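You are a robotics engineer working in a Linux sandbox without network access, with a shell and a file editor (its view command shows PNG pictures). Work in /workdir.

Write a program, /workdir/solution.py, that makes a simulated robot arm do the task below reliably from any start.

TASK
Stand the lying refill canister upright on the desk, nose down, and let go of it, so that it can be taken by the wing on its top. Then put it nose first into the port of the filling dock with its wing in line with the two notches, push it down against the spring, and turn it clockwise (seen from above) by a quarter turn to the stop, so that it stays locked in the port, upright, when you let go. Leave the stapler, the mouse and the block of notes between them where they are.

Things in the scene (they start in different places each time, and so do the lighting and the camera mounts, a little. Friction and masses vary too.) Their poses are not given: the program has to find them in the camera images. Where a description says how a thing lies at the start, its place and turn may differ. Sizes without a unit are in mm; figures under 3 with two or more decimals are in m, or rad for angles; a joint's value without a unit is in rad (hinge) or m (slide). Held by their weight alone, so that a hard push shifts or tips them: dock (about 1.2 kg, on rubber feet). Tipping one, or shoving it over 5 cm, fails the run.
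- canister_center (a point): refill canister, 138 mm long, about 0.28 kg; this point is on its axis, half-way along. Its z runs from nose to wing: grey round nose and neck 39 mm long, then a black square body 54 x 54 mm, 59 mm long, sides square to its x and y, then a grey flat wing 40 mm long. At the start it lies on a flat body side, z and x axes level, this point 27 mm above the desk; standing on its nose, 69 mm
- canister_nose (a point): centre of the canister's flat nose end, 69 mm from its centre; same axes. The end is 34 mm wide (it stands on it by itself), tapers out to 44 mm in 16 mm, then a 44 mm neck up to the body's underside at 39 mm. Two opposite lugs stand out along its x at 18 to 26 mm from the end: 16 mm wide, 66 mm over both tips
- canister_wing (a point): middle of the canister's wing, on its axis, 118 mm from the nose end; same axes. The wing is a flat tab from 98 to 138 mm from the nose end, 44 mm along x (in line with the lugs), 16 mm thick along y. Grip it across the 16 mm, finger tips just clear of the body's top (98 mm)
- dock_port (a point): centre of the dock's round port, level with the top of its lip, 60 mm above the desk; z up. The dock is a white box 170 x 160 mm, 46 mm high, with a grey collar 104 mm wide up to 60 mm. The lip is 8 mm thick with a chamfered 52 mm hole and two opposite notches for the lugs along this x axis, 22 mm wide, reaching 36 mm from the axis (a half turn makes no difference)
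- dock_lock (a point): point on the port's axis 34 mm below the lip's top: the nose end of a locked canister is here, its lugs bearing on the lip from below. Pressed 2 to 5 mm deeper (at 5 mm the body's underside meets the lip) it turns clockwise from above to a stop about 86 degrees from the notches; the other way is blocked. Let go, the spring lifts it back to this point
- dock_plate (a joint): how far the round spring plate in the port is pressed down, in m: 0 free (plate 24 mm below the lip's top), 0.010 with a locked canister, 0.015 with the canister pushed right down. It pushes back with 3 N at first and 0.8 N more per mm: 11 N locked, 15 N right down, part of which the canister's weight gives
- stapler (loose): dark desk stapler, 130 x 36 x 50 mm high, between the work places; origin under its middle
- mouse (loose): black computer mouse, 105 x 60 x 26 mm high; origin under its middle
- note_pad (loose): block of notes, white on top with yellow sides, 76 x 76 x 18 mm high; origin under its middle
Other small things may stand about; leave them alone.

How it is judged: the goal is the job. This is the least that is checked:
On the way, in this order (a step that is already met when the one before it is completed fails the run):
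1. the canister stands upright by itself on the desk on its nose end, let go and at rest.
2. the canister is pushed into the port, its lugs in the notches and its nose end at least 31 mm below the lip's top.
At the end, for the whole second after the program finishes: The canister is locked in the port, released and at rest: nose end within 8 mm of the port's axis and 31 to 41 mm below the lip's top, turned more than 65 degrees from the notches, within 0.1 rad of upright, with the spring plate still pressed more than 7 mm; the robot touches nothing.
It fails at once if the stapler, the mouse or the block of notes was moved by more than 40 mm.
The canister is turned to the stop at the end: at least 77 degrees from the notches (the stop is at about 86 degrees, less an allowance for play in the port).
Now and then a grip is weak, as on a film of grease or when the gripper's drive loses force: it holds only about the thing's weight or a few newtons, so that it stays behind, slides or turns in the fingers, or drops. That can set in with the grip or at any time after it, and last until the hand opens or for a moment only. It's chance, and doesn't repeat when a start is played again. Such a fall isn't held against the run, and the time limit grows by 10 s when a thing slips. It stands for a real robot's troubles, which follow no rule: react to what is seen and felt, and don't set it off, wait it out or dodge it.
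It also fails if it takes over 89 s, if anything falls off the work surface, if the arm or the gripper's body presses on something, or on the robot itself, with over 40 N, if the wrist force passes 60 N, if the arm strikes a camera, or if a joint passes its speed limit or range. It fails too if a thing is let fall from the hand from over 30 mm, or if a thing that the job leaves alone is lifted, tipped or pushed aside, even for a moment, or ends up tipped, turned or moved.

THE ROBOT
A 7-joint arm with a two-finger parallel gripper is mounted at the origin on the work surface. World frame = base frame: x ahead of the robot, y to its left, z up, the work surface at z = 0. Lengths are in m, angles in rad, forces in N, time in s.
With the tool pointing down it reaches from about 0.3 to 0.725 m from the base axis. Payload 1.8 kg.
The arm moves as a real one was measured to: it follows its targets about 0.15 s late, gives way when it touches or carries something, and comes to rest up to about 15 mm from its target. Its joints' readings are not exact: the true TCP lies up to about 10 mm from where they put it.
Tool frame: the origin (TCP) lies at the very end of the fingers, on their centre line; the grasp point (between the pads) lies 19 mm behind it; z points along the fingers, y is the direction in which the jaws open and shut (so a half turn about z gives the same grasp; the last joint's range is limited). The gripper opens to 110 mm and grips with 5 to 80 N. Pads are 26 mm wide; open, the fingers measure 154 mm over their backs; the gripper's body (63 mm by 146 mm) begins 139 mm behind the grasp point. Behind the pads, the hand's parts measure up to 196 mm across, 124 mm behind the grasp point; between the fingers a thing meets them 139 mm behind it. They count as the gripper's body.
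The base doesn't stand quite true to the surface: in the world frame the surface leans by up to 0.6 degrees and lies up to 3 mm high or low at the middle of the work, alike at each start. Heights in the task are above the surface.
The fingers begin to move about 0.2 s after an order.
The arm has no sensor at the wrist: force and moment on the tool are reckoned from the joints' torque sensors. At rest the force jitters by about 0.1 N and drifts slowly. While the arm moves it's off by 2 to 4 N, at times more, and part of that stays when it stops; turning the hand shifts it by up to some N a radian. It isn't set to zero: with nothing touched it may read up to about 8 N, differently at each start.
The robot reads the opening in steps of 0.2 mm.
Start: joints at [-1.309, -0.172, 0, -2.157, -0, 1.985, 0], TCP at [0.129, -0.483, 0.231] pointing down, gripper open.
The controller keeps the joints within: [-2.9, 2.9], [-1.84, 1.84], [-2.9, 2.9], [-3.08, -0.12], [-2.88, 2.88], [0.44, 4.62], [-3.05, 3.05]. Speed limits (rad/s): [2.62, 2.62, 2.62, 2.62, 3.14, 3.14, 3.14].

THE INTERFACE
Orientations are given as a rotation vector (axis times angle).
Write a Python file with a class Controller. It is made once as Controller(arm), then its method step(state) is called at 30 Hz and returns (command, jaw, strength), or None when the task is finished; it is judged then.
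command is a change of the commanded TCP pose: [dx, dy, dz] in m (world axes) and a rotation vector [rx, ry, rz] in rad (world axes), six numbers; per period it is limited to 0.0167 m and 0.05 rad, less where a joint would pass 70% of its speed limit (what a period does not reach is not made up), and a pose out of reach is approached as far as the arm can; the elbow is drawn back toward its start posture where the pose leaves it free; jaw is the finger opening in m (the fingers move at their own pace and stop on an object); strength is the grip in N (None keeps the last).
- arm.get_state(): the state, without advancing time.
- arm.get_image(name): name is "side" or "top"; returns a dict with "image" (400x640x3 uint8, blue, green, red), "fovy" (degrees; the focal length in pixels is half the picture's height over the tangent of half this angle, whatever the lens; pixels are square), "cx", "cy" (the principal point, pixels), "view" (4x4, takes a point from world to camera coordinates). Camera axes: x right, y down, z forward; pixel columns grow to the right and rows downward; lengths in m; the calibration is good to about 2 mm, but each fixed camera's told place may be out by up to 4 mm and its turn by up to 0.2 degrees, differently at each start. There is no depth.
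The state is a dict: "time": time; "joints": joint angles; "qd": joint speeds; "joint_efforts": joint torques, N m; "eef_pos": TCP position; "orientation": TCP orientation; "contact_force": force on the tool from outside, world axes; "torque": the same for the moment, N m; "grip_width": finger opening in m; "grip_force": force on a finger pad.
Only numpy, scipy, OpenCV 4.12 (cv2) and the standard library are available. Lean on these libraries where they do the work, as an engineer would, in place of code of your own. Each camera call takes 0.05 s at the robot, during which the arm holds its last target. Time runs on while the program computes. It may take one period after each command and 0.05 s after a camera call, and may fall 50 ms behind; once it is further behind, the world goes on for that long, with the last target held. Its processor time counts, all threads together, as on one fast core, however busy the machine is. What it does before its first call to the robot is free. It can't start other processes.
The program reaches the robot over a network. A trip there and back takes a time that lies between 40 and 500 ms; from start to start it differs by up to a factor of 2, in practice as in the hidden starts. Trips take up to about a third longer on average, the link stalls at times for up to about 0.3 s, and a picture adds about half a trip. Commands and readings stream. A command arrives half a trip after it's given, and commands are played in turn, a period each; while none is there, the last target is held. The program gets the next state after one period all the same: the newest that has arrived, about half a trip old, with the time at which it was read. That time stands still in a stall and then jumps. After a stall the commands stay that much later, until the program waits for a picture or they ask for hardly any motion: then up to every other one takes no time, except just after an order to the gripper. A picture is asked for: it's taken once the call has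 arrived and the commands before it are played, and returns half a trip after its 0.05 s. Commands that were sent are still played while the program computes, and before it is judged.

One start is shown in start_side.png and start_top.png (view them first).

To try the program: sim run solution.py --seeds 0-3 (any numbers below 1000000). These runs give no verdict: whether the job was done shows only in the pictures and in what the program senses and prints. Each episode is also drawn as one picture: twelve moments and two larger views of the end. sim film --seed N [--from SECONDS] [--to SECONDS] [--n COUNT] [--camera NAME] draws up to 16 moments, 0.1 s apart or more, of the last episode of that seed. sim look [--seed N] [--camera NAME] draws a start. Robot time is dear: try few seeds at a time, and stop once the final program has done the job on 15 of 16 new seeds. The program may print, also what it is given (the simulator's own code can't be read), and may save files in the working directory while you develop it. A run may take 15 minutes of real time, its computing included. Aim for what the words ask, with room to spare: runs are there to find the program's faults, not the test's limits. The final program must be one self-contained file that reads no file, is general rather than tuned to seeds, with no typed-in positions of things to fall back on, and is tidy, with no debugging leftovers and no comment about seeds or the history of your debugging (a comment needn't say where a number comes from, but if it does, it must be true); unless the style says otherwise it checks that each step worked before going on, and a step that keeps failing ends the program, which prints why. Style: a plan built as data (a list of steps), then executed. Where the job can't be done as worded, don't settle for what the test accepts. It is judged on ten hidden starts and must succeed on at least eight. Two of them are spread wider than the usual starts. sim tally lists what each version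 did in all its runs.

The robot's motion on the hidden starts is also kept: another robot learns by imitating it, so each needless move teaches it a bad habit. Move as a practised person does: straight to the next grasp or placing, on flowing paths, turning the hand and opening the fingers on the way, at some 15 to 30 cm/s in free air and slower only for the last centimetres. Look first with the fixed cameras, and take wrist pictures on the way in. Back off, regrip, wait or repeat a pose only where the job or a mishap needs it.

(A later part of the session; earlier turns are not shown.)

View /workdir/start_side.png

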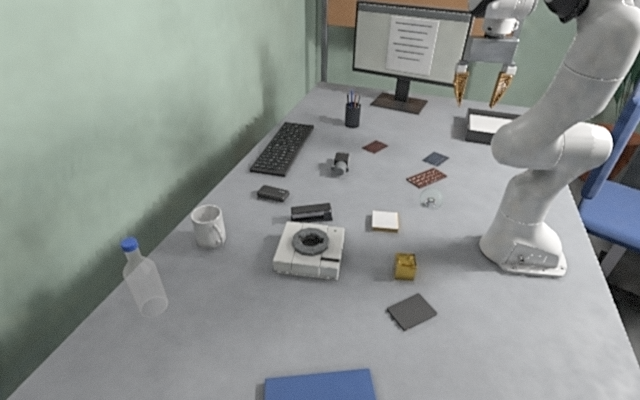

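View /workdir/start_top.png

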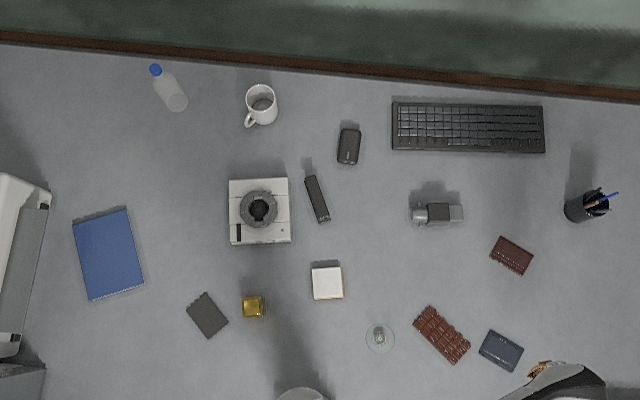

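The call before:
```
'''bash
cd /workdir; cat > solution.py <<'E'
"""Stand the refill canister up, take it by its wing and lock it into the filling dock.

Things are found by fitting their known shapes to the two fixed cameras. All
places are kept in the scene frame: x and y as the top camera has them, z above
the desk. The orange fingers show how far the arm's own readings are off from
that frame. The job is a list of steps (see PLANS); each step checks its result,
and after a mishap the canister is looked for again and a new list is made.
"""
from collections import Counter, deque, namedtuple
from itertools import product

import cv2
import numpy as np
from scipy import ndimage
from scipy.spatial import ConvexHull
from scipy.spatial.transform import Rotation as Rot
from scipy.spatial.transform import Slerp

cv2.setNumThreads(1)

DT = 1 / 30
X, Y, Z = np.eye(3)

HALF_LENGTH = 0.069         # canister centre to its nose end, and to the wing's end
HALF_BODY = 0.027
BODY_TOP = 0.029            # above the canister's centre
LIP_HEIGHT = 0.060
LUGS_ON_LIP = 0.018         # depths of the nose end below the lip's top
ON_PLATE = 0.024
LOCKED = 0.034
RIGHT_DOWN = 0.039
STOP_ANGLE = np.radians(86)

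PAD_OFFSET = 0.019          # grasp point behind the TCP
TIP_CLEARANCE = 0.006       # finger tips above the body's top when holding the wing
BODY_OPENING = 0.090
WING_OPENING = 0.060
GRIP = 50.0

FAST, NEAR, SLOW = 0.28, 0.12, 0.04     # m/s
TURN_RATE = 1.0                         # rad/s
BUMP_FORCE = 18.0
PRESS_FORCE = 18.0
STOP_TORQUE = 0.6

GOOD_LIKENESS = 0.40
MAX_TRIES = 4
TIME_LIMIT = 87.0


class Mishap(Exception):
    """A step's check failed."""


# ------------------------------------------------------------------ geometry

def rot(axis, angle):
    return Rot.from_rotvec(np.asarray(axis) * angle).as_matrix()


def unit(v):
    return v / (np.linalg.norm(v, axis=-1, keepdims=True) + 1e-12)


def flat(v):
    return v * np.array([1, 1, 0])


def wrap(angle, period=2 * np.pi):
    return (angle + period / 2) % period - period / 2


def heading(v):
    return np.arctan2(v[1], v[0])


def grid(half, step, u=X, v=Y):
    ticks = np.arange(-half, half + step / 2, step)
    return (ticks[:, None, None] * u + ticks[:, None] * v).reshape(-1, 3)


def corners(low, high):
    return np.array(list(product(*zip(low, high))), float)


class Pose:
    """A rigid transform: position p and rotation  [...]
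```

    spine = [tool.apply([0, 0, -.27]), tool.apply([0, 0, -.39]), *origins[[4, 3, 2, 1]]]
    for a, b, radius in zip(spine, spine[1:], (.05, .06, .07, .07, .07)):
        parts.append((np.r_[a + radius * BALL, b + radius * BALL], False))
    return parts


# -------------------------------------------------------------------- vision

NO_SLIDE = np.zeros((1, 3))
ON_DESK = np.array([.02, .02, 1e-4, 1e-3, 1e-3, .3])
ANYWHERE = np.array([.01, .01, .01, .2, .2, .2])


class View:
    """One picture with its calibration; `shift` corrects the camera's told place."""

    def __init__(self, shot, shift=np.zeros(3)):
        self.R = shot["view"][:3, :3]
        self.eye = -self.R.T @ shot["view"][:3, 3] + shift
        self.f = shot["image"].shape[0] / 2 / np.tan(np.radians(shot["fovy"]) / 2)
        self.centre = np.array([shot["cx"], shot["cy"]])
        self.raw = cv2.cvtColor(shot["image"], cv2.COLOR_BGR2GRAY)
        grey = self.raw.astype(np.float32)
        grey = cv2.GaussianBlur(grey, (0, 0), 0.6) / (cv2.blur(grey, (101, 101)) + 20)
        slopes = [cv2.Scharr(grey, cv2.CV_32F, *d, scale=1 / 32) for d in ((1, 0), (0, 1))]
        self.layers = cv2.merge([*slopes, np.ones_like(grey), grey])    # slopes, uncovered, brightness
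        blue, _, red = cv2.split(shot["image"].astype(np.float32))
        self.orange = np.clip(((red - blue) / (red + blue + 30) - 0.03) / 0.17, 0, 1)
        self.blockers = []

    def project(self, points):
        local = (points - self.eye) @ self.R.T
        return self.f * local[..., :2] / np.maximum(local[..., 2:], 0.05) + self.centre

    def sample(self, pixels, image=None):
        return cv2.remap(self.layers if image is None else image, pixels.astype(np.float32), None, cv2.INTER_LINEAR)

    def darkness(self):
        """Brightness as a share of the surrounding desk's."""
        desk = cv2.medianBlur(self.raw, 71) + np.float32(1)
        return cv2.erode(cv2.GaussianBlur(self.raw.astype(np.float32), (0, 0), 2) / desk, np.ones((3, 3)))

    def range_to(self, points):
        return np.linalg.norm(np.reshape(points, (-1, 3)).mean(0) - self.eye)

    @staticmethod
    def fill(image, pixels, value):
        cv2.fillConvexPoly(image, cv2.convexHull(np.rint(pixels * 16).astype(np.int32)), value, shift=4)

    def cover(self, parts, place):
        """Leave out the pixels where the robot is in front of a place."""
        mask = np.zeros(self.raw.shape, np.uint8)
        fingers = mask.copy()
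        for points, orange in parts:
            if orange:
                self.fill(fingers, self.project(points), 1)
            elif self.range_to(points) < self.range_to(place):
                self.fill(mask, self.project(points), 1)
        mask |= cv2.dilate(fingers, np.ones((11, 11))) & (cv2.blur(self.orange, (3, 3)) > 0.6)
        self.layers[..., 2] = 1 - cv2.dilate(mask, np.ones((3, 3)))

    def find_fingers(self, parts, place, zoom=3, half=56, reach=7):
        """How far the fingers near a place are seen from where they should be, or None if unseen."""
        middle = self.project(place)
        size, border = 2 * half * zoom, reach * zoom
        to_patch = np.c_[zoom * np.eye(2), half * zoom - zoom * middle]
        seen = cv2.warpAffine(self.orange, to_patch, (size, size))
        drawn = np.zeros_like(seen)
        for points, orange in sorted(parts, key=lambda part: -self.range_to(part[0])):
            self.fill(drawn, (self.project(points) - middle + half) * zoom, float(orange))
        drawn = cv2.GaussianBlur(drawn, (0, 0), 0.8 * zoom)[border:-border, border:-border]
        if drawn.sum() < 220 * zoom ** 2:
            return None
        overlap = cv2.matchTemplate(seen, drawn, cv2.TM_CCORR) / np.sum(drawn ** 2)
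        _, best, _, where = cv2.minMaxLoc(overlap)
        offset = (np.array(where) - border) / zoom
        if best < 0.65 or np.abs(offset).max() >= reach:
            return None
        return offset @ self.R[:2] * (self.R[2] @ (place - self.eye)) / self.f

    def clear(self, shape, pose, points):
        """Which points of a shape are hidden neither by itself nor by a blocker."""
        hidden = shape.hides(points, pose.inv().apply(self.eye))
        for other, place in self.blockers:
            if other is not shape:
                back = place.inv()
                hidden |= other.hides((back @ pose).apply(points), back.apply(self.eye))
        return ~hidden

    def edges(self, shape, pose):
        """Visible edge points: place, pixel, outward normal in the picture and expected tone."""
        eye = pose.inv().apply(self.eye)
        front = [np.sum(n * (eye - shape.points), axis=1) > 0 for n in (shape.n1, shape.n2)]
        outline = front[0] ^ front[1]
        index = np.flatnonzero(outline | (front[0] & front[1] & ~shape.smooth))
        index = index[self.clear(shape, pose, shape.points[index])]
        local = shape.points[index]
        points = pose.apply(local)
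        pixels = self.project(points)
        along = self.project(pose.apply(local + 1e-4 * shape.along[index])) - pixels
        out = self.project(pose.apply(local + 1e-4 * (shape.n1 + shape.n2)[index])) - pixels
        normals = unit(along[:, ::-1] * [1, -1])
        normals *= np.where(np.sum(normals * out, axis=1) < 0, -1, 1)[:, None]
        return points, pixels, normals, shape.tone[index] * outline[index]

    def contrast(self, pixels, normals, tone):
        """Slope across and along the expected edges, and whether uncovered, at pixels (points, trials, 2)."""
        g = self.sample(pixels)
        across = g[..., 0] * normals[:, :1] + g[..., 1] * normals[:, 1:]
        along = g[..., 0] * normals[:, 1:] - g[..., 1] * normals[:, :1]
        tone = tone[:, None]
        return np.where(tone == 0, np.abs(across), -tone * across), np.abs(along), g[..., 2]

    def match(self, shape, pose, slides=NO_SLIDE):
        """Mean support (at most 1) for the shape's visible edges, for each slide of the pose."""
        _, pixels, normals, tone = self.edges(shape, pose)
        if not len(pixels):
            return np.zeros(len(slides))
        offsets = self.project(pose.p + slides) - self.project(pose.p)
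        across, along, uncovered = self.contrast(pixels[:, None] + offsets, normals, tone)
        support = uncovered * (across - along) / (np.abs(across) + along + 0.02)
        return support.sum(0) / np.maximum(uncovered.sum(0), 70)

    def likeness(self, pose, slides=NO_SLIDE):
        """How much each slide of a pose looks like the canister: its edges, and grey against black."""
        score = self.match(CANISTER, pose, slides)
        eye = pose.inv().apply(self.eye)
        skin = SKIN[np.sum(SKIN[:, 3:6] * unit(eye - SKIN[:, :3]), axis=1) > 0.45]
        skin = skin[self.clear(CANISTER, pose, skin[:, :3])]
        if not len(skin):
            return score
        offsets = self.project(pose.p + slides) - self.project(pose.p)
        seen = self.sample(self.project(pose.apply(skin[:, :3]))[:, None] + offsets)
        weight = seen[..., 2] / np.maximum(seen[..., 2].sum(0), 1e-6)
        grey, bright = (v - np.sum(weight * v, axis=0) for v in (skin[:, 6:], seen[..., 3]))
        spread = (np.sum(weight * grey ** 2, axis=0) + 0.005) * (np.sum(weight * bright ** 2, axis=0) + 0.03 ** 2)
        return score + 0.3 * np.sum(weight * grey * bright, axis=0) / np.sqrt(spread)

    def shown(self, pose):
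        """The share of the canister's edges that the robot leaves uncovered."""
        pixels = self.edges(CANISTER, pose)[1]
        return float(self.sample(pixels[None])[..., 2].mean()) if len(pixels) else 0.0


def refine(views, shape, pose, spread=ON_DESK, reaches=(1.5, 1.2, 1.0, 0.8, 0.8)):
    """Pull a pose onto the pictures' edges; `spread` is how far each of its six parts may be out."""
    start = pose
    for reach in reaches:
        H = np.diag(1 / spread ** 2)
        b = H @ pose.twist_to(start)
        steps = np.linspace(-2 * reach, 2 * reach, 25)
        for view in views:
            points, pixels, normals, tone = view.edges(shape, pose)
            if not len(points):
                continue
            line = pixels[:, None] + steps[:, None] * normals[:, None]
            across, along, uncovered = view.contrast(line, normals, tone)
            peak = (across[:, 1:-1] > across[:, :-2]) & (across[:, 1:-1] >= across[:, 2:])
            strength = uncovered * np.maximum(across - along, 0)
            merit = (strength / (strength + 0.04) * np.exp(-0.5 * (steps / reach) ** 2))[:, 1:-1] * peak
            rows, best = np.arange(len(points)), merit.argmax(1)
            left, mid, right = (across[rows, best + k] for k in range(3))
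            finer = np.clip(0.5 * (right - left) / np.maximum(2 * mid - left - right, 1e-9), -1, 1)
            miss = steps[best + 1] + finer * (steps[1] - steps[0])
            slope = np.stack([np.sum((view.project(points + 1e-5 * a) - pixels) * normals, axis=1)
                              for a in (X, Y, Z)], axis=1) / 1e-5
            J = np.c_[slope, np.cross(points - pose.p, slope)]
            weighted = J.T * merit[rows, best]
            H += weighted @ J
            b += weighted @ miss
        pose = pose.moved(np.linalg.solve(H, b))
    return pose


def likeness(views, pose, slides=NO_SLIDE, weights=None):
    return np.average([view.likeness(pose, slides) for view in views], axis=0, weights=weights)


def best_fit(views, trials, slides, spread=ON_DESK):
    """The likeliest of some canister poses and their slides, refined: (likeness, pose)."""
    weights = [view.shown(trials[0]) ** 2 + 0.01 for view in views]
    scores = np.array([likeness(views, trial, slides, weights) for trial in trials])
    k, j = np.unravel_index(scores.argmax(), scores.shape)
    pose = refine(views, CANISTER, trials[k].shifted(slides[j]), spread)
    return likeness(views, pose, weights=weights)[0], pose


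def yawed(pose, degrees):
    return [pose.turned(Z, angle) for angle in np.radians(degrees)]


def find_dock(top):
    """The port's pose (x along the notches) in the top view, and the support for it."""
    step = 0.004
    x, y = np.meshgrid(np.arange(0.15, 0.9, step), np.arange(-0.7, 0.7, step), indexing="ij")
    places = np.dstack([x, y, np.full_like(x, LIP_HEIGHT)])
    plan = cv2.GaussianBlur(top.sample(top.project(places - 0.007 * Z))[..., 3], (0, 0), 1.2)
    ring = np.exp(2j * np.pi * np.arange(16) / 16)
    box, collar, hole = (np.sort([np.roll(plan, (round(d.real), round(d.imag)), (0, 1))
                                  for d in ring * radius / step], axis=0) for radius in (0.067, 0.043, 0.012))
    response = np.minimum(box[4] - collar[-4], collar[3] - hole[-4])
    peaks = (response == ndimage.maximum_filter(response, 15)) & (np.abs(np.hypot(x, y) - 0.55) < 0.28)
    notches = np.array(list(product((-.032, -.029, .029, .032), (-.005, 0, .005), (-.004,))))
    slides, fits = grid(0.008, 0.004), []
    for place in places[peaks][np.argsort(-response[peaks])[:3]]:
        trials = yawed(Pose(place, np.eye(3)), range(0, 90, 5))
        scores = np.array([top.match(DOCK, trial, slides) for trial in trials])
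        k, j = np.unravel_index(scores.argmax(), scores.shape)
        pose = refine([top], DOCK, trials[k].shifted(slides[j]), reaches=(2.5, 1.5))
        pose = min(yawed(pose, (0, 90)), key=lambda t: top.sample(top.project(t.apply(notches))[None])[..., 3].sum())
        pose = refine([top], DOCK, pose, reaches=(2.5, 1.8, 1.2, 0.8))
        fits.append((top.match(DOCK, pose)[0], pose))
    return max(fits, key=lambda fit: fit[0])


def find_canister(views, rests, count=6):
    """Search the work area in the given ways of resting: (likeness, pose in each view), best first."""
    top, side = views
    darkness, rough = [view.darkness() for view in views], []
    tile = grid(0.058, 0.004)
    for rest, middle in product(rests, grid(0.84, 0.12)):
        places = middle + tile
        keep = (np.abs(np.linalg.norm(places, axis=1) - 0.54) < 0.25) & (places[:, 0] > 0.2)
        if not keep.any():
            continue
        for view, dark in zip(views, darkness):
            keep &= view.sample(view.project(places + rest.p + 0.02 * Z)[None], dark)[0] < 0.85
        if keep.sum() < 4:
            continue
        trials = yawed(rest.shifted(middle), range(0, 180, 12))
        scores = np.array([top.likeness(trial, tile[keep]) for trial in trials])
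        k, j = np.unravel_index(scores.argmax(), scores.shape)
        pose = trials[k].shifted(tile[keep][j])
        rough.append((scores[k, j] + side.likeness(pose, grid(0.012, 0.004)).max(), pose))
    fits = []
    for (_, pose), turn in product(sorted(rough, key=lambda fit: -fit[0])[:count], (0, 180)):
        from_top = best_fit([top], yawed(pose, turn + np.arange(-6, 7, 3)), grid(0.004, 0.002))
        from_side = best_fit([side], [from_top[1]], grid(0.014, 0.002))
        fits.append(((from_top[0] + from_side[0]) / 2, from_top[1], from_side[1]))
    return sorted(fits, key=lambda fit: -fit[0])


# -------------------------------------------------------------------- motion

Leg = namedtuple("Leg", "pose speed opening", defaults=(FAST, None))


class Hand:
    """Leads the soft, late arm along a wanted pose and keeps what it senses."""
    GAIN = 2.6
    BLEND = 15      # periods over which corners and changes of speed are rounded

    def __init__(self, state):
        self.bias = np.zeros(3)                 # scene place minus the arm's own reading
        self.log = deque(maxlen=24)
        self.sense(state)
        self.wanted = self.sent = self.reading
        self.trail = deque([self.wanted] * 14, maxlen=14)
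        self.trim = np.zeros(6)
        self.servo = np.ones(6)
        self.opening = self.width
        self.usual_force = self.force

    def sense(self, state):
        self.fresh = not self.log or state["time"] > self.time
        self.time, self.q, self.width = state["time"], np.array(state["joints"]), state["grip_width"]
        self.squeeze, self.torque = state["grip_force"], np.array(state["torque"])
        self.reading = Pose(state["eef_pos"], rot(state["orientation"], 1))
        if self.fresh:
            self.log.append(np.r_[self.time, self.reading.p, state["contact_force"], self.width])
        self.force = np.array(self.log)[-2:, 4:7].mean(0)

    @property
    def pose(self):
        return self.reading.shifted(self.bias)

    @property
    def goal(self):
        return self.wanted.shifted(self.bias)

    @goal.setter
    def goal(self, pose):
        self.wanted = pose.shifted(-self.bias)

    def recent(self, seconds):
        log = np.array(self.log)
        return log[log[:, 0] >= self.time - seconds - 1e-3]

    def velocity(self):
        log = self.recent(0.14)
        return (log[-1, 1:4] - log[0, 1:4]) / max(log[-1, 0] - log[0, 0], DT)

    def command(self):
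        """The next change of the commanded pose. Lag along the path is not counted as an error."""
        if self.fresh:
            past = list(self.trail)[:-4]
            turns = Rot.from_matrix([pose.R @ self.reading.R.T for pose in past]).as_rotvec()
            errors = np.c_[[pose.p - self.reading.p for pose in past], turns]
            share = np.linspace(0, 1, 5)[:, None, None]
            errors = (share * errors[1:] + (1 - share) * errors[:-1]).reshape(-1, 6)
            error = errors[np.linalg.norm(errors * [1, 1, 1, .25, .25, .25], axis=1).argmin()]
            self.trim += self.GAIN * DT * self.servo * np.clip(error, -0.05, 0.05)
            self.usual_force = self.usual_force + 0.02 * (self.force - self.usual_force)
        self.trail.append(self.wanted)
        change = self.sent.twist_to(self.wanted.moved(self.trim))
        change /= max(1, np.linalg.norm(change[:3]) / 0.016, np.linalg.norm(change[3:]) / 0.048)
        self.sent = self.sent.moved(change)
        return change

    def adopt(self):
        """Take the present pose as the wanted one, without changing the command."""
        self.wanted = self.reading
        self.trim = self.wanted.twist_to(self.sent)
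        self.trail.extend([self.wanted] * self.trail.maxlen)

    def wait(self, seconds, until=lambda: False):
        for _ in range(round(seconds / DT)):
            if until():
                return
            yield

    def settle(self, distance=0.004, seconds=0.8):
        def there():
            error = self.reading.twist_to(self.wanted)
            return (np.linalg.norm(error[:3]) < distance and np.linalg.norm(error[3:]) < 0.03
                    and np.linalg.norm(self.velocity()) < 0.02)
        yield from self.wait(seconds, there)

    def travel(self, legs, watch=lambda leg: False):
        """One flowing move through the legs; returns True if `watch(leg number)` cut it short."""
        self.servo = np.ones(6)
        poses, times = [self.goal], [0.0]
        for leg in legs:
            twist = poses[-1].twist_to(leg.pose)
            seconds = max(np.linalg.norm(twist[:3]) / leg.speed, np.linalg.norm(twist[3:]) / TURN_RATE, DT)
            poses.append(leg.pose)
            times.append(times[-1] + seconds)
        pad = self.BLEND // 2
        clock = np.clip(np.arange(-pad + 1, times[-1] / DT + pad + 1) * DT, 0, times[-1])
        places = np.array([np.interp(clock, times, axis) for axis in np.array([pose.p for pose in poses]).T]).T
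        quats = Slerp(times, Rot.from_matrix([pose.R for pose in poses]))(clock).as_quat()
        quats[1:] *= np.cumprod(np.sign(np.sum(quats[1:] * quats[:-1], axis=1)))[:, None]
        window = np.hanning(self.BLEND + 2)[1:-1]
        path = ndimage.convolve1d(np.c_[places, quats], window / window.sum(), axis=0, mode="nearest")
        for moment, row in zip(clock, path):
            number = min(np.searchsorted(times, moment, side="right"), len(legs)) - 1
            if legs[number].opening is not None:
                self.opening = legs[number].opening
            self.goal = Pose(row[:3], Rot.from_quat(row[3:]).as_matrix())
            yield
            yield from self.wait(1.0, self.in_touch)
            if watch(number):
                return True
            if np.linalg.norm(self.force - self.usual_force) > BUMP_FORCE:
                yield from self.relax()
                raise Mishap("the hand bumped into something")
        return False

    def in_touch(self):
        """Readings are arriving, or the arm is too fast to be stopped short for them."""
        return self.fresh or np.linalg.norm(self.trail[-1].p - self.trail[-2].p) > 1.5 * SLOW * DT

    def pressed(self):
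        """Whether a downward move has met something."""
        rise = self.force[2] - self.recent(0.7)[:, 6].min()
        return rise > 12 or (rise > 4.5 and self.velocity()[2] > -0.35 * SLOW)

    def relax(self, back=np.zeros(3)):
        """Stop pressing: bring the wanted place back to where the hand is."""
        self.servo = np.zeros(6)
        start = self.wanted
        for share in (0.4, 0.75, 1.0):
            self.wanted = start.towards(Pose(self.reading.p + back, start.R), share)
            yield
        self.trail.extend([self.wanted] * self.trail.maxlen)

    def close(self):
        self.opening = 0.0
        yield from self.wait(1.2, lambda: self.squeeze > 0.5)
        self.servo = np.zeros(6)
        yield from self.wait(0.6, lambda: np.ptp(self.recent(0.1)[:, 7]) < 0.0005)
        self.adopt()

    def open(self, opening):
        self.opening, self.servo = opening, np.zeros(6)
        yield from self.wait(1.2, lambda: self.width > opening - 0.015)


# ------------------------------------------------------------------- the job

Step = namedtuple("Step", "name action")

LOOK = [Step("find the dock and the canister", "survey")]
STAND_UP = [Step("take the lying canister by its body", "take_body"),
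            Step("stand it on its nose", "stand_up"),
            Step("let go of the standing canister", "let_go")]
TAKE_WING = [Step("take it by the wing", "take_wing")]
CARRY = [Step("carry it over the port", "carry")]
LOCK = [Step("push it into the port", "insert"),
        Step("turn it to the stop", "turn"),
        Step("let go of the locked canister", "leave")]
RECOVER = [Step("free the hand", "free_hand"),
           Step("find the canister again", "search")]
PLANS = {"lying": STAND_UP + TAKE_WING + CARRY + LOCK,
         "standing": TAKE_WING + CARRY + LOCK,
         "in the port": TAKE_WING + LOCK,
         "locked": []}


class Controller:
    def __init__(self, arm):
        self.arm = arm
        self.hand = None
        self.plan = deque(LOOK)
        self.job = self.execute()
        self.dock = self.canister = None
        self.held = None                        # the canister's pose in the tool frame
        self.stand = None                       # where and how it is to stand on the desk
        self.anchors = []                       # (place, shift that makes the side camera agree there)
        self.bias_spread = np.eye(3) * 0.007 ** 2
        self.free_force = None

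    def step(self, state):
        if self.hand is None:
            self.hand = Hand(state)
        self.hand.sense(state)
        if next(self.job, "finished") == "finished":
            return None
        return self.hand.command(), self.hand.opening, GRIP

    def execute(self):
        failures = Counter()
        while self.plan:
            step = self.plan.popleft()
            try:
                yield from getattr(self, step.action)()
                self.say(f"done: {step.name}")
            except Mishap as mishap:
                failures[step] += 1
                self.say(f"could not {step.name}: {mishap}")
                if failures[step] >= MAX_TRIES:
                    self.say("giving up: this step keeps failing")
                    return
                self.plan = deque(LOOK if step in LOOK else RECOVER)
        self.say("the canister is locked in the port")

    def say(self, text):
        print(f"{self.hand.time:5.1f} s  {text}")

    # ---- seeing

    def look(self, place, names=("top", "side")):
        """Pictures for a place, and the hand's readings as they were taken."""
        shots = [self.arm.get_image(name) for name in names]
        self.hand.sense(self.arm.get_state())
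        self.hand.trail.extend([self.hand.wanted] * 6)
        shift = min(self.anchors, key=lambda a: np.linalg.norm(a[0] - place))[1] if self.anchors else np.zeros(3)
        views = [View(shot, shift * (name == "side")) for name, shot in zip(names, shots)]
        for view in views:
            view.cover(self.parts(), place)
            view.blockers = [(DOCK, self.dock)] if self.dock else []
        return views

    def parts(self):
        return robot_parts(self.hand.pose, self.hand.width, self.hand.q)

    def sight_hand(self, views, canister, drift=(0.002, 0.002, 0.002)):
        """Update the arm's bias from the fingers' place in each view (a Kalman step per view)."""
        self.bias_spread += np.diag(np.square(drift))
        found = False
        for view in views:
            place = self.hand.pose.apply([0, 0, -0.06])
            solids = [(canister.apply(hull), False) for hull in CANISTER.hulls[:2]]
            miss = view.find_fingers(self.parts() + solids, place)
            if miss is not None:
                ray = unit(place - view.eye)
                noise = 0.0015 ** 2 * np.eye(3) + np.outer(ray, ray)
                gain = self.bias_spread @ np.linalg.inv(self.bias_spread + noise)
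                self.hand.bias = self.hand.bias + gain @ miss
                self.bias_spread -= gain @ self.bias_spread
                found = True
        return found

    def carried(self):
        return self.hand.pose @ self.held

    def hold(self, canister):
        """Note how a canister sits in the shut fingers: midway between them and square to the pads."""
        held = self.hand.pose.inv() @ canister
        across = held.R[:, np.abs(held.R[1, :2]).argmax()]
        across = across * np.sign(across[1])
        self.held = Pose(held.p * [1, 0, 1], rot(np.cross(across, Y), 1) @ held.R)

    def in_port(self, depth, turn=0.0):
        """The canister's pose on the port's axis, turned clockwise from the notches."""
        return self.dock.shifted((HALF_LENGTH - depth) * Z).turned(Z, -turn)

    def depth(self, canister):
        return self.dock.p[2] - canister.apply(-HALF_LENGTH * Z)[2]

    def turn_of(self, canister):
        """Clockwise angle from the notches, between -45 and 135 degrees."""
        return wrap(heading(self.dock.R[:, 0]) - heading(canister.R[:, 0]) - np.pi / 4, np.pi) + np.pi / 4

    def is_in_port(self, canister):
        return np.linalg.norm(flat(canister.p - self.dock.p)) < 0.02 and self.depth(canister) > 0.01

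    def is_locked(self, canister):
        return self.depth(canister) > LOCKED - 0.005 and self.turn_of(canister) > np.radians(78)

    def look_at_port(self):
        """A side picture in which the dock, which may have been nudged, is placed anew."""
        side, = self.look(self.in_port(0).p, ["side"])
        side.blockers.append((CANISTER, self.carried() if self.held else self.in_port(LOCKED)))
        dock = refine([side], DOCK, self.dock, reaches=(2.0, 1.2, 0.8))
        if side.match(DOCK, dock)[0] > 0.3 and np.linalg.norm(dock.p - self.dock.p) > 0.002:
            self.dock = dock
        side.blockers = [(DOCK, self.dock)]
        return side

    def sight_in_port(self, side, turns):
        """The best fit on the port's axis, at any depth and one of the turns: (likeness, pose)."""
        slides = (np.arange(-0.021, 0.022, 0.001)[:, None, None] * Z
                  + np.arange(-0.004, 0.005, 0.001)[:, None] * unit(flat(side.R[0]))).reshape(-1, 3)
        spread = np.array([.002, .002, .02, .02, .02, .2])
        rough = best_fit([side], [self.in_port(ON_PLATE, turn) for turn in turns], slides, spread)[1]
        return best_fit([side], yawed(rough, range(-8, 9, 2)), grid(0.002, 0.001, side.R[0], Z), spread)

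    def make_plan(self, canister):
        self.canister = canister
        if self.is_in_port(canister):
            state = "locked" if self.is_locked(canister) else "in the port"
        else:
            state = "standing" if tilt(canister) < 0.3 else "lying"
        self.say(f"the canister is {state} at {canister.p.round(3)}")
        self.plan = deque(PLANS[state])

    def easiest(self, routes, extra=0.0):
        return int(np.argmin(route_costs(self.hand.q, self.hand.goal, routes) + extra))

    def keep_hold(self, _=None):
        if self.hand.width < 0.006:
            self.canister, self.held = self.carried(), None
            raise Mishap("it slipped out of the fingers")
        return False

    # ---- steps

    def survey(self):
        yield
        self.anchors = []
        top, side = self.look(np.array([0.5, 0, 0]))
        support, dock = find_dock(top)
        if support < 0.35:
            raise Mishap("the dock is not to be seen")
        slides = grid(0.024, 0.003)
        from_side = dock.shifted(slides[side.match(DOCK, dock, slides).argmax()])
        shift = flat(dock.p - refine([side], DOCK, from_side).p)
        side.eye = side.eye + shift
        self.dock = refine([top, side], DOCK, dock)
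        self.anchors.append((self.dock.p, shift))
        fits = find_canister([top, side], [LYING])
        if not fits or fits[0][0] < GOOD_LIKENESS:
            raise Mishap("the canister is not to be seen")
        _, from_top, from_side = fits[0]
        side.eye = side.eye + flat(from_top.p - from_side.p)
        shift = shift + flat(from_top.p - from_side.p)
        self.anchors.append((from_top.p, shift))
        self.hand.bias = shift * [0.5, 0.2, 0]
        self.make_plan(refine([top, side], CANISTER, from_top))

    def take_body(self):
        """The hand leans towards the wing now, so that it leans about as far the other way afterwards."""
        hand, canister = self.hand, self.canister
        axis = canister.R[:, 2]
        across = canister.R[:, np.abs(canister.R[2, :2]).argmin()]
        up = np.cross(axis, across)
        up *= np.sign(up[2])
        grasp_point = canister.p + 0.003 * axis + 0.009 * up
        spot = self.free_spot(canister.p)
        options, routes, extra = [], [], []
        for lean, side, yaw in product(np.radians([22, 30, 38, 45, 52]), (1, -1), np.radians(range(-90, 91, 30))):
            along = -np.cos(lean) * up - np.sin(lean) * axis
            grasp = tool_pose(grasp_point + PAD_OFFSET * along, along, side * across)
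            stand = Pose(spot + STANDING.p, righted(canister).turned(Z, yaw).R)
            options.append((grasp, stand))
            routes.append([grasp.shifted(0.05 * Z), stand @ canister.inv() @ grasp])
            extra.append(6 * (lean - np.radians(43)) ** 2 + 0.8 * abs(yaw))
        grasp, self.stand = options[self.easiest(routes, np.array(extra))]
        above = grasp.shifted(0.085 * Z - 0.025 * grasp.R[:, 2])
        legs = [Leg(above, FAST, BODY_OPENING), Leg(grasp.shifted(0.02 * Z), NEAR), Leg(grasp, 1.5 * SLOW)]
        yield from self.reach(legs)
        yield from hand.close()
        self.hold(canister)
        if abs(hand.width - 2 * HALF_BODY) > 0.007:
            self.held = None
            raise Mishap(f"the fingers shut to {hand.width * 1000:.0f} mm")

    def free_spot(self, place):
        """Where to stand the canister: where it lies, unless that is on or against the dock."""
        away = flat(place - self.dock.p)
        if np.linalg.norm(away) > 0.17:
            return flat(place)
        return flat(self.stand.p)

    def reach(self, legs):
        """Move the open hand to a grasp; meeting something just short of it ends the move there."""
        hand, grasp = self.hand, legs[-1].pose

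        def touched(leg):
            return leg > 0 and hand.pose.p[2] < grasp.p[2] + 0.05 and hand.force[2] > hand.usual_force[2] + 8

        if (yield from hand.travel(legs, touched)):
            yield from hand.relax(0.003 * Z)
            if hand.pose.p[2] > grasp.p[2] + 0.012:
                raise Mishap("the fingers landed on something")
        yield from hand.settle(0.005, 0.6)

    def swing(self, target):
        """Legs that lift the held canister, turn it into a resting pose and stop just above that."""
        start, to_tool = self.hand.goal @ self.held, self.held.inv()
        share = np.linalg.norm(start.twist_to(target)[3:]) / (np.pi / 2)
        clear = LIP_HEIGHT + 0.01 if np.linalg.norm(flat(target.p - start.p)) > 0.03 else 0.0
        way = [(start.towards(target, s), z) for s, z in ((0.04, 0.03 * min(share + 0.4, 1)), (0.5, 0.036))]
        poses = [resting(pose).shifted((z + max(clear, lowest(start))) * Z) for pose, z in way]
        if clear:
            poses.append(target.shifted((clear + 0.02) * Z))
        return [Leg(pose @ to_tool, 1.5 * NEAR) for pose in (*poses, target.shifted(0.022 * Z))]

    def set_down(self, legs):
        """Follow the legs, then lower the hand until what it holds rests on something."""
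        hand, end = self.hand, legs[-1].pose
        legs = legs + [Leg(end.at_height(0.008), SLOW)]

        def landed(leg):
            self.keep_hold()
            return leg == len(legs) - 1 and hand.goal.p[2] < end.p[2] - 0.006 and hand.pressed()

        yield from hand.travel(legs, landed)
        yield from hand.relax()
        yield from hand.wait(0.1)

    def sight_set_down(self):
        """How the canister rests in the fingers on the desk, or None if the pictures do not tell."""
        views = self.look(self.carried().p)
        self.sight_hand(views, self.carried())
        expected, jaw = self.carried(), self.hand.pose.R[:, 1]
        spread = np.array([.01, .01, 5e-4, .1, .1, .05])
        sideways = unit(flat(np.cross(jaw, Z)))
        slides = (np.arange(-0.03, 0.031, 0.002)[:, None, None] * sideways
                  + np.arange(-0.006, 0.007, 0.002)[:, None] * flat(jaw)).reshape(-1, 3)
        trials = [resting(expected.turned(jaw, a)) for a in np.radians([0, *range(-105, 106, 7)])]
        trials = [trial for trial in trials if abs(trial.p[2] - expected.p[2]) < 0.035] or trials
        score, seen = best_fit(views, trials, slides, spread)
        return seen if score > GOOD_LIKENESS - 0.1 else None

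    def stand_up(self):
        target = self.stand
        for attempt in range(3):
            yield from self.set_down(self.swing(target))
            seen = self.sight_set_down()
            if seen is None and abs(lowest(self.carried())) > 0.015:
                raise Mishap("it did not land as it was held")
            self.canister = seen or resting(self.carried())
            self.hold(self.canister)
            if tilt(self.canister) < np.radians(9):
                return
            self.say(f"it has turned in the fingers and leans by {np.degrees(tilt(self.canister)):.0f} degrees")
            target = resting(righted(self.canister))
            if attempt or -(target @ self.held.inv()).R[2, 2] < np.cos(np.radians(66)):
                break
        if abs(tilt(self.canister) - np.pi / 2) > 0.3:
            axis = unit(np.cross(Z, self.canister.R[:, 2]))
            target = resting(self.canister.turned(axis, np.pi / 2 - tilt(self.canister)))
            if -(target @ self.held.inv()).R[2, 2] > np.cos(np.radians(66)):
                yield from self.set_down(self.swing(target))
        raise Mishap("it does not stay put in the fingers")

    def wing_grasp(self, canister):
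        """The grasp on the wing that suits the arm best, for this move and for the turn in the port."""
        tip = canister.apply((BODY_TOP + TIP_CLEARANCE) * Z)
        routes = []
        for side, half_turn in product((1, -1), (0, np.pi)):
            grasp = tool_pose(tip, -Z, side * canister.R[:, 1])
            start = self.turn_of(canister) if self.is_in_port(canister) else 0.0
            to_tool = canister.inv() @ grasp
            routes.append([grasp] + [self.in_port(ON_PLATE, half_turn + a) @ to_tool for a in (start, STOP_ANGLE)])
        return routes[self.easiest(routes)][0]

    def let_go(self):
        """Open, rise and turn the hand upright over the wing, and see that the canister stays standing."""
        hand = self.hand
        canister = resting(righted(self.canister))
        self.held = None
        yield from hand.open(BODY_OPENING)
        hand.adopt()
        grasp = self.wing_grasp(canister)
        yield from hand.travel([Leg(hand.goal.towards(grasp, 0.06).at_height(0.12), 1.5 * NEAR),
                                Leg(hand.goal.towards(grasp, 0.4).at_height(0.155)),
                                Leg(grasp.at_height(0.155))])
        yield from hand.settle(0.008, 0.3)
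        views = self.look(canister.p, ["side"])
        self.sight_hand(views, canister)
        score, seen = best_fit(views, yawed(canister, (0, -5, 5)), grid(0.014, 0.002))
        if score < GOOD_LIKENESS - 0.1:
            raise Mishap("it does not stand where it was put")
        self.canister = self.stand = seen

    def take_wing(self):
        hand, grasp = self.hand, self.wing_grasp(self.canister)
        legs = [Leg(grasp.shifted(0.012 * Z), NEAR, WING_OPENING), Leg(grasp, 1.5 * SLOW)]
        if np.linalg.norm(flat(hand.goal.p - grasp.p)) > 0.02:
            legs.insert(0, Leg(grasp.shifted(0.07 * Z), FAST, WING_OPENING))
        yield from self.reach(legs)
        yield from hand.close()
        if abs(hand.width - 0.016) > 0.005:
            raise Mishap(f"the fingers shut to {hand.width * 1000:.0f} mm")
        self.hold(self.canister)
        self.bias_spread = np.diag(np.square([0.003, 0.003, 0.001]))

    def carry(self):
        hand, to_tool = self.hand, self.held.inv()
        routes = [[self.in_port(-0.018, half_turn + a) @ to_tool for a in (0, STOP_ANGLE)] for half_turn in (0, np.pi)]
        hover = routes[self.easiest(routes)][0]
        start, high = hand.goal, hover.p[2] + 0.018
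        yield from hand.travel([Leg(start.at_height(max(start.p[2], high - 0.03)), 0.2),
                                Leg(start.towards(hover, 0.12).at_height(high)),
                                Leg(start.towards(hover, 0.92).at_height(high)),
                                Leg(hover, NEAR)], self.keep_hold)
        yield from hand.settle(0.005, 0.4)
        self.keep_hold()
        self.sight_over_port()

    def sight_over_port(self):
        """Find the held canister against the dock. Its height is known from where it stood on the desk."""
        hand = self.hand
        side = self.look_at_port()
        fingers_seen = self.sight_hand([side], self.carried(), (0.006, 0.006, 0.0005))
        expected, jaw = self.carried(), hand.pose.R[:, 1]
        if fingers_seen:
            pads = hand.pose.apply(-0.015 * Z)
            trials = [Pose(pads, rot(jaw, a)) @ expected.shifted(-pads) for a in np.radians([0, *range(-32, 33, 4)])]
            slides = grid(0.018, 0.0015, hand.pose.R[:, 0], Z) - 0.009 * Z
            score, seen = best_fit([side], trials, slides, np.array([.002, .002, .004, .02, .02, .02]))
            slip = expected.twist_to(seen)
            if score > GOOD_LIKENESS - 0.1 and (abs(slip[2]) > 0.006 or abs(slip[3:] @ jaw) > np.radians(5)):
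                self.say(f"it has slid {-slip[2] * 1000:.0f} mm and turned "
                         f"{np.degrees(slip[3:] @ jaw):.0f} degrees in the fingers")
                self.hold(seen)
        self.align(side, 0.016)

    def align(self, side, reach):
        """Correct the arm's bias so that the held canister is where a side picture shows it."""
        expected = self.carried()
        spread = np.array([.01, .01, 1e-4, .015, .015, .01])
        score, seen = best_fit([side], [expected], grid(reach, 0.002), spread)
        if score < GOOD_LIKENESS - 0.15:
            raise Mishap("it is not to be seen in the fingers")
        self.hand.bias = self.hand.bias + flat(seen.apply(-0.03 * Z) - expected.apply(-0.03 * Z))

    def press_in(self, aim):
        """Bring the canister onto an aim in the port's mouth and push until it goes no further."""
        hand = self.hand
        start = hand.goal @ self.held
        height, speed, blocked = start.p[2], 0.0, 0
        for tick in range(150):
            self.keep_hold()
            now = self.carried()
            depth = self.depth(now)
            if depth < 0.002 or tick == 0 and self.free_force is None:
                self.free_force = hand.recent(0.4)[:, 4:7].mean(0) if tick == 0 or depth < -0.006 else self.free_force
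            push = hand.force[2] - self.free_force[2]
            guided = depth > 0.012 and tick > 15 or push > 5
            hand.servo = np.array([0, 0, 0, 1, 1, 0] if guided else [1, 1, 0, 1, 1, 1])
            off = np.linalg.norm(flat(now.apply(-HALF_LENGTH * Z) - aim.p))
            wanted = np.clip(0.004 * (PRESS_FORCE + 3 - push), 0, 1.25 * SLOW)
            if tick < 30 and off > 0.002:
                wanted = min(wanted, 2.0 * max(height - self.in_port(-0.004).p[2], 0))
            speed += np.clip(wanted * hand.fresh - speed, -0.03, 0.008)
            height -= speed * DT
            share = 0.5 - 0.5 * np.cos(np.pi * min((tick + 1) / 10, 1))
            hand.goal = start.towards(aim, share).at_height(height) @ self.held.inv()
            yield
            limit = PRESS_FORCE if depth > ON_PLATE - 0.002 else 11
            blocked = blocked + 1 if push > limit and hand.velocity()[2] > -0.008 else 0
            if blocked > 1 or push > PRESS_FORCE + 8:
                return

    def insert(self):
        hand = self.hand
        canister = hand.goal @ self.held
        under_lip = self.depth(canister) > ON_PLATE + 0.004
        for dx, dy, yaw in ((0, 0, 0), (0, 0, 0), (0, 2.5, 0), (0, -2.5, 0), (2.5, 0, 3), (-2.5, 0, -3)):
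            turn = self.turn_of(canister)
            aim = Pose(self.dock.apply([dx / 1000, dy / 1000, 0]), righted(canister).R)
            yield from self.press_in(aim.turned(Z, 0 if under_lip else turn + np.radians(yaw)))
            side = self.look_at_port()
            felt = self.depth(self.carried())
            score, seen = self.sight_in_port(side, [self.turn_of(self.carried())])
            if felt > ON_PLATE + 0.004 and (score < GOOD_LIKENESS - 0.15 or self.depth(seen) > 0.029):
                return
            on_lugs = felt > 0.011 and self.depth(seen) > 0.011
            self.say(f"it is caught on the lip by its {'lugs' if on_lugs else 'nose'}")
            depth = LUGS_ON_LIP if on_lugs else np.clip(felt, 0, 0.003)
            self.held = hand.pose.inv() @ self.carried().shifted((felt - depth) * Z)
            self.align(side, 0.024)
            self.held, canister = self.held, self.carried()
            yield from hand.relax()
            yield from hand.travel([Leg(hand.goal.shifted(0.012 * Z), 2 * SLOW)], self.keep_hold)
        raise Mishap("it does not go in")

    def turn(self):
        """Turn about the port's axis, pressing on, until the stop is felt."""
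        hand = self.hand
        hand.servo = np.zeros(6)
        start, first = hand.goal, self.turn_of(self.carried())
        pivot = self.carried().p
        free_torque, angle, rate, stopped = hand.torque[2], 0.0, 0.0, 0
        while stopped < 2 and first + angle < STOP_ANGLE + 0.35:
            self.keep_hold()
            if hand.width > 0.020:
                raise Mishap("the wing has forced the fingers apart")
            wanted = np.clip(3.0 * (STOP_ANGLE + 0.12 - first - angle), 0.25, TURN_RATE)
            rate += np.clip(wanted * hand.fresh - rate, -0.3, 0.12)
            angle += rate * DT
            start = start.shifted(np.clip(hand.force[2] - self.free_force[2] - PRESS_FORCE, -4, 4) * 0.0008 * DT * Z)
            hand.goal = Pose(pivot, rot(Z, -angle)) @ start.shifted(-pivot)
            yield
            late = self.turn_of(self.carried()) > np.radians(75)
            resisted = hand.torque[2] - free_torque > STOP_TORQUE * (1 if late else 2.5)
            stopped = stopped + 1 if resisted else 0
        reached = self.turn_of(self.carried())
        self.say(f"turned by {np.degrees(reached):.0f} degrees")
        if reached < np.radians(78):
            raise Mishap("it is blocked short of the stop")

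    def ease_off(self):
        """Stop pushing and twisting the canister in the port."""
        hand = self.hand
        hand.servo = np.zeros(6)
        start, end = hand.goal, hand.pose.shifted(0.004 * Z)
        end = Pose([*start.p[:2], end.p[2]], start.turned(Z, start.twist_to(end)[5]).R)
        for share in np.linspace(0, np.pi, 9)[1:]:
            hand.goal = start.towards(end, 0.5 - 0.5 * np.cos(share))
            yield

    def leave(self):
        hand = self.hand
        yield from self.ease_off()
        self.canister, self.held = self.carried(), None
        yield from hand.open(WING_OPENING)
        hand.adopt()
        yield from hand.travel([Leg(hand.goal.shifted(0.07 * Z), 0.2)])
        side = self.look_at_port()
        score, seen = self.sight_in_port(side, np.radians(range(-6, 174, 12)))
        self.say(f"seen {self.depth(seen) * 1000:.0f} mm deep, turned by {np.degrees(self.turn_of(seen)):.0f} degrees")
        if score < GOOD_LIKENESS - 0.1 or not self.is_locked(seen):
            raise Mishap("it is not locked")

    def free_hand(self):
        """Put down whatever is still held, open the fingers and rise clear."""
        hand = self.hand
        if self.held and hand.width > 0.006:
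            canister = self.carried()
            if self.is_in_port(canister):
                yield from self.ease_off()
            elif np.linalg.norm(flat(canister.p - self.dock.p)) < 0.17:
                yield from self.set_down(self.swing(Pose(self.stand.p, righted(canister).R)))
            elif lowest(canister) > 0.012:
                yield from self.set_down([Leg(hand.goal.shifted(-max(lowest(canister) - 0.03, 0) * Z), NEAR)])
            self.canister = self.carried()
        self.held = None
        yield from hand.open(max(hand.width, WING_OPENING if hand.width < 0.03 else BODY_OPENING))
        hand.adopt()
        height = max(self.canister.p[2], HALF_LENGTH) + HALF_LENGTH + 0.025
        if hand.goal.p[2] < height - 0.015:
            yield from hand.travel([Leg(hand.goal.at_height(height), 0.2)])

    def search(self):
        hand = self.hand
        if np.linalg.norm(flat(self.canister.p - self.dock.p)) < 0.04:
            side = self.look_at_port()
            score, seen = self.sight_in_port(side, np.radians(range(-6, 174, 12)))
            if score > GOOD_LIKENESS and self.is_in_port(seen):
                self.sight_hand([side], seen)
                return self.make_plan(seen)
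        bearing = max(heading(self.canister.p) - 0.9, Q_REST[0])
        aside = Pose(rot(Z, bearing) @ [0.45, 0, 0.23], np.eye(3))
        options = [[tool_pose(aside.p, -Z, rot(Z, bearing + a) @ Y)] for a in np.arange(8) * np.pi / 4]
        yield from hand.travel([Leg(options[self.easiest(options)][0], FAST, BODY_OPENING)])
        yield from hand.settle(0.01, 0.3)
        views = self.look(self.canister.p)
        fits = find_canister(views, [LYING, ON_LUG, STANDING])
        if not fits or fits[0][0] < GOOD_LIKENESS:
            raise Mishap("it is not to be seen")
        self.make_plan(fits[0][1])
E
cat > dev/logtail.py <<'E'

import pickle as _pk
_Base=Controller
class _Arm:
    def __init__(s,arm,c): s.a=arm;s.c=c
    def get_state(s):
        st=s.a.get_state()
        if s.c.pics and s.c.pics[-1].get('st') is None: s.c.pics[-1]['st']=st
        return st
    def get_image(s,n):
        im=s.a.get_image(n);c=s.c
        if not c.pics or c.pics[-1].get('st') is not None:
            c.pics.append(dict(tag=c.tag,st=None,bias=c.hand.bias.copy(),anchors=list(c.anchors),held=None if c.held is None else (c.held.p,c.held.R),dock=None if c.dock is None else (c.dock.p,c.dock.R),fits=[]))
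        c.pics[-1][n]=im;return im
_bf=best_fit
def best_fit(views,*a,**k):
    r=_bf(views,*a,**k);_C.pics[-1]['fits'].append((r[0],r[1].p,r[1].R));return r
class Controller(_Base):
    def __init__(s,arm):
        global _C;_C=s
        s.pics=[];s.L=[];s.tag='survey';super().__init__(_Arm(arm,s))
        for st in {a for v in PLANS.values() for a in v}|set(RECOVER):
            def mk(n,f):
                def g():
                    s.tag=n;return f()
                return g
            setattr(s,st.action,mk(st.action,getattr(s,st.action)))
    def sight_hand(s,*a,**k):
        b=s.hand.bias.copy();r=super().sight_hand(*a,**k);print('      hand',r,(b*1e3).round(1),'->',(s.hand.bias*1e3).round(1));return r
    def align(s,*a):
        b=s.hand.bias.copy();super().align(*a);print('      align',(b*1e3).round(1),'->',(s.hand.bias*1e3).round(1),'score %.2f'%s.pics[-1]['fits'][-1][0],'held',(s.held.p*1e3).round(1))
    def sight_in_port(s,*a):
        r=super().sight_in_port(*a);print('      port %.2f depth %.1f turn %.1f'%(r[0],s.depth(r[1])*1e3,np.degrees(s.turn_of(r[1]))),'felt %.1f'%(s.depth(s.carried())*1e3) if s.held else '', 'dock',s.dock.p.round(4));return r
    def sight_set_down(s):
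        r=super().sight_set_down();print('      down %.2f'%s.pics[-1]['fits'][-1][0],None if r is None else ((s.carried().twist_to(r)[:3]*1e3).round(1),np.degrees(tilt(r)).round(1)));return r
    def dump(s):
        k='%08x'%(int(abs(s.pics[0]['top']['view'][0,3])*1e9));print('KEY',k)
        _pk.dump((s.L,s.pics),open('/workdir/data/r%s.pkl'%k,'wb'))
    def step(s,st):
        try: r=super().step(st)
        except Exception:
            import traceback;print(traceback.format_exc());r=None
        if r is not None and st['time']>88: r=None
        if r is None: s.dump();return None
        h=s.hand;c=s.carried() if s.held else None
        s.L.append(dict(st,tag=s.tag,wp=h.wanted.p,wR=h.wanted.R,trim=h.trim.copy(),bias=h.bias.copy(),jaw=h.opening,nose=None if c is None else c.apply(-HALF_LENGTH*Z)-s.dock.p,turn=None if c is None else s.turn_of(c)))
        return _inject(s,st,r)
def _inject(s,st,r): return r
E
cat > dev/run.sh <<'E'
#!/bin/bash
cd /workdir; cat solution.py dev/logtail.py $2 > dev/logged.py; sim run dev/logged.py --seeds $1 | tee data/last.txt
python3 - <<'P'
import re,os
for s,k in re.findall(r'seed (\d+):(?:(?!seed \d+:).)*?KEY (\w+)',open('/workdir/data/last.txt').read(),re.S):
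    os.rename(f'/workdir/data/r{k}.pkl',f'/workdir/data/run{s}.pkl')
P
E
chmod +x dev/run.sh; cat > dev/offl.py <<'E'
import sys;sys.path.insert(0,'/workdir')
from common import *;import solution as S;from solution import *;import time
class A:
    def __init__(s,d): s.d=d
    def get_state(s): return s.d['state']
    def get_image(s,n): return s.d[n][0]
for s in range(16):
    d=load(s);c=Controller(A(d));t=time.process_time()
    o=c.easiest
    def e(r,extra=0):
        k=o(r,extra);cs=route_costs(c.hand.q,c.hand.goal,[r[k]]);print('  lean',[22,30,38,45,52][k//14],'side',k//7%2,'yaw',k%7*30-90,'cost',cs.round(1),'head %.0f'%np.degrees(heading(c.canister.R[:,2])),end=' ');return k
    c.easiest=e
    for i in range(3): c.step(d['state'])
    print('t %.2f'%(time.process_time()-t))
E
cd dev; OMP_NUM_THREADS=1 python3 offl.py | grep -v done
```

```text
  0.0 s  the canister is lying at [ 0.497 -0.098  0.027]
  lean 38 side 1 yaw 30 cost [6.3] head -149 t 0.93
  0.0 s  the canister is lying at [0.47  0.368 0.027]
  lean 30 side 0 yaw -30 cost [25.] head 162 t 0.74
  0.0 s  the canister is lying at [ 0.464 -0.147  0.027]
  lean 38 side 1 yaw 0 cost [5.1] head 53 t 0.90
  0.0 s  the canister is lying at [0.49  0.182 0.027]
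  lean 45 side 1 yaw 0 cost [5.2] head -55 t 0.92
  0.0 s  the canister is lying at [ 0.444 -0.197  0.027]
  lean 45 side 1 yaw 0 cost [4.3] head -108 t 1.00
  0.0 s  the canister is lying at [0.595 0.277 0.027]
  lean 22 side 1 yaw 30 cost [8.6] head 65 t 0.96
  0.0 s  the canister is lying at [ 0.539 -0.156  0.027]
  lean 45 side 1 yaw 0 cost [4.4] head -93 t 1.00
  0.0 s  the canister is lying at [0.594 0.167 0.027]
  lean 30 side 1 yaw 60 cost [6.4] head 56 t 0.84
  0.0 s  the canister is lying at [ 0.584 -0.294  0.027]
  lean 38 side 1 yaw 0 cost [4.6] head 60 t 0.82
  0.0 s  the canister is lying at [0.621 0.252 0.027]
  lean 45 side 1 yaw 0 cost [5.1] head -67 t 0.93
  0.0 s  the canister is lying at [ 0.626 -0.155  0.027]
  lean 45 side 1 yaw 30 cost [4.5] head -130 t 0.89
  0.0 s  the canister is lying at [ 0.518 -0.172  0.027]
  lean 38 side 1 yaw 0 cost [4.8] head 68 t 0.93
  0.0 s  the canister is lying at [0.428 0.206 0.027]
  lean 52 side 1 yaw 30 cost [6.8] head -109 t 0.94
  0.0 s  the canister is lying at [0.603 0.323 0.027]
  lean 30 side 1 yaw 30 cost [8.3] head 91 t 0.93
  0.0 s  the canister is lying at [0.488 0.148 0.027]
  lean 45 side 1 yaw 0 cost [5.2] head -55 t 0.91
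  0.0 s  the canister is lying at [ 0.587 -0.247  0.027]
  lean 38 side 1 yaw 30 cost [4.9] head -147 t 0.90
```

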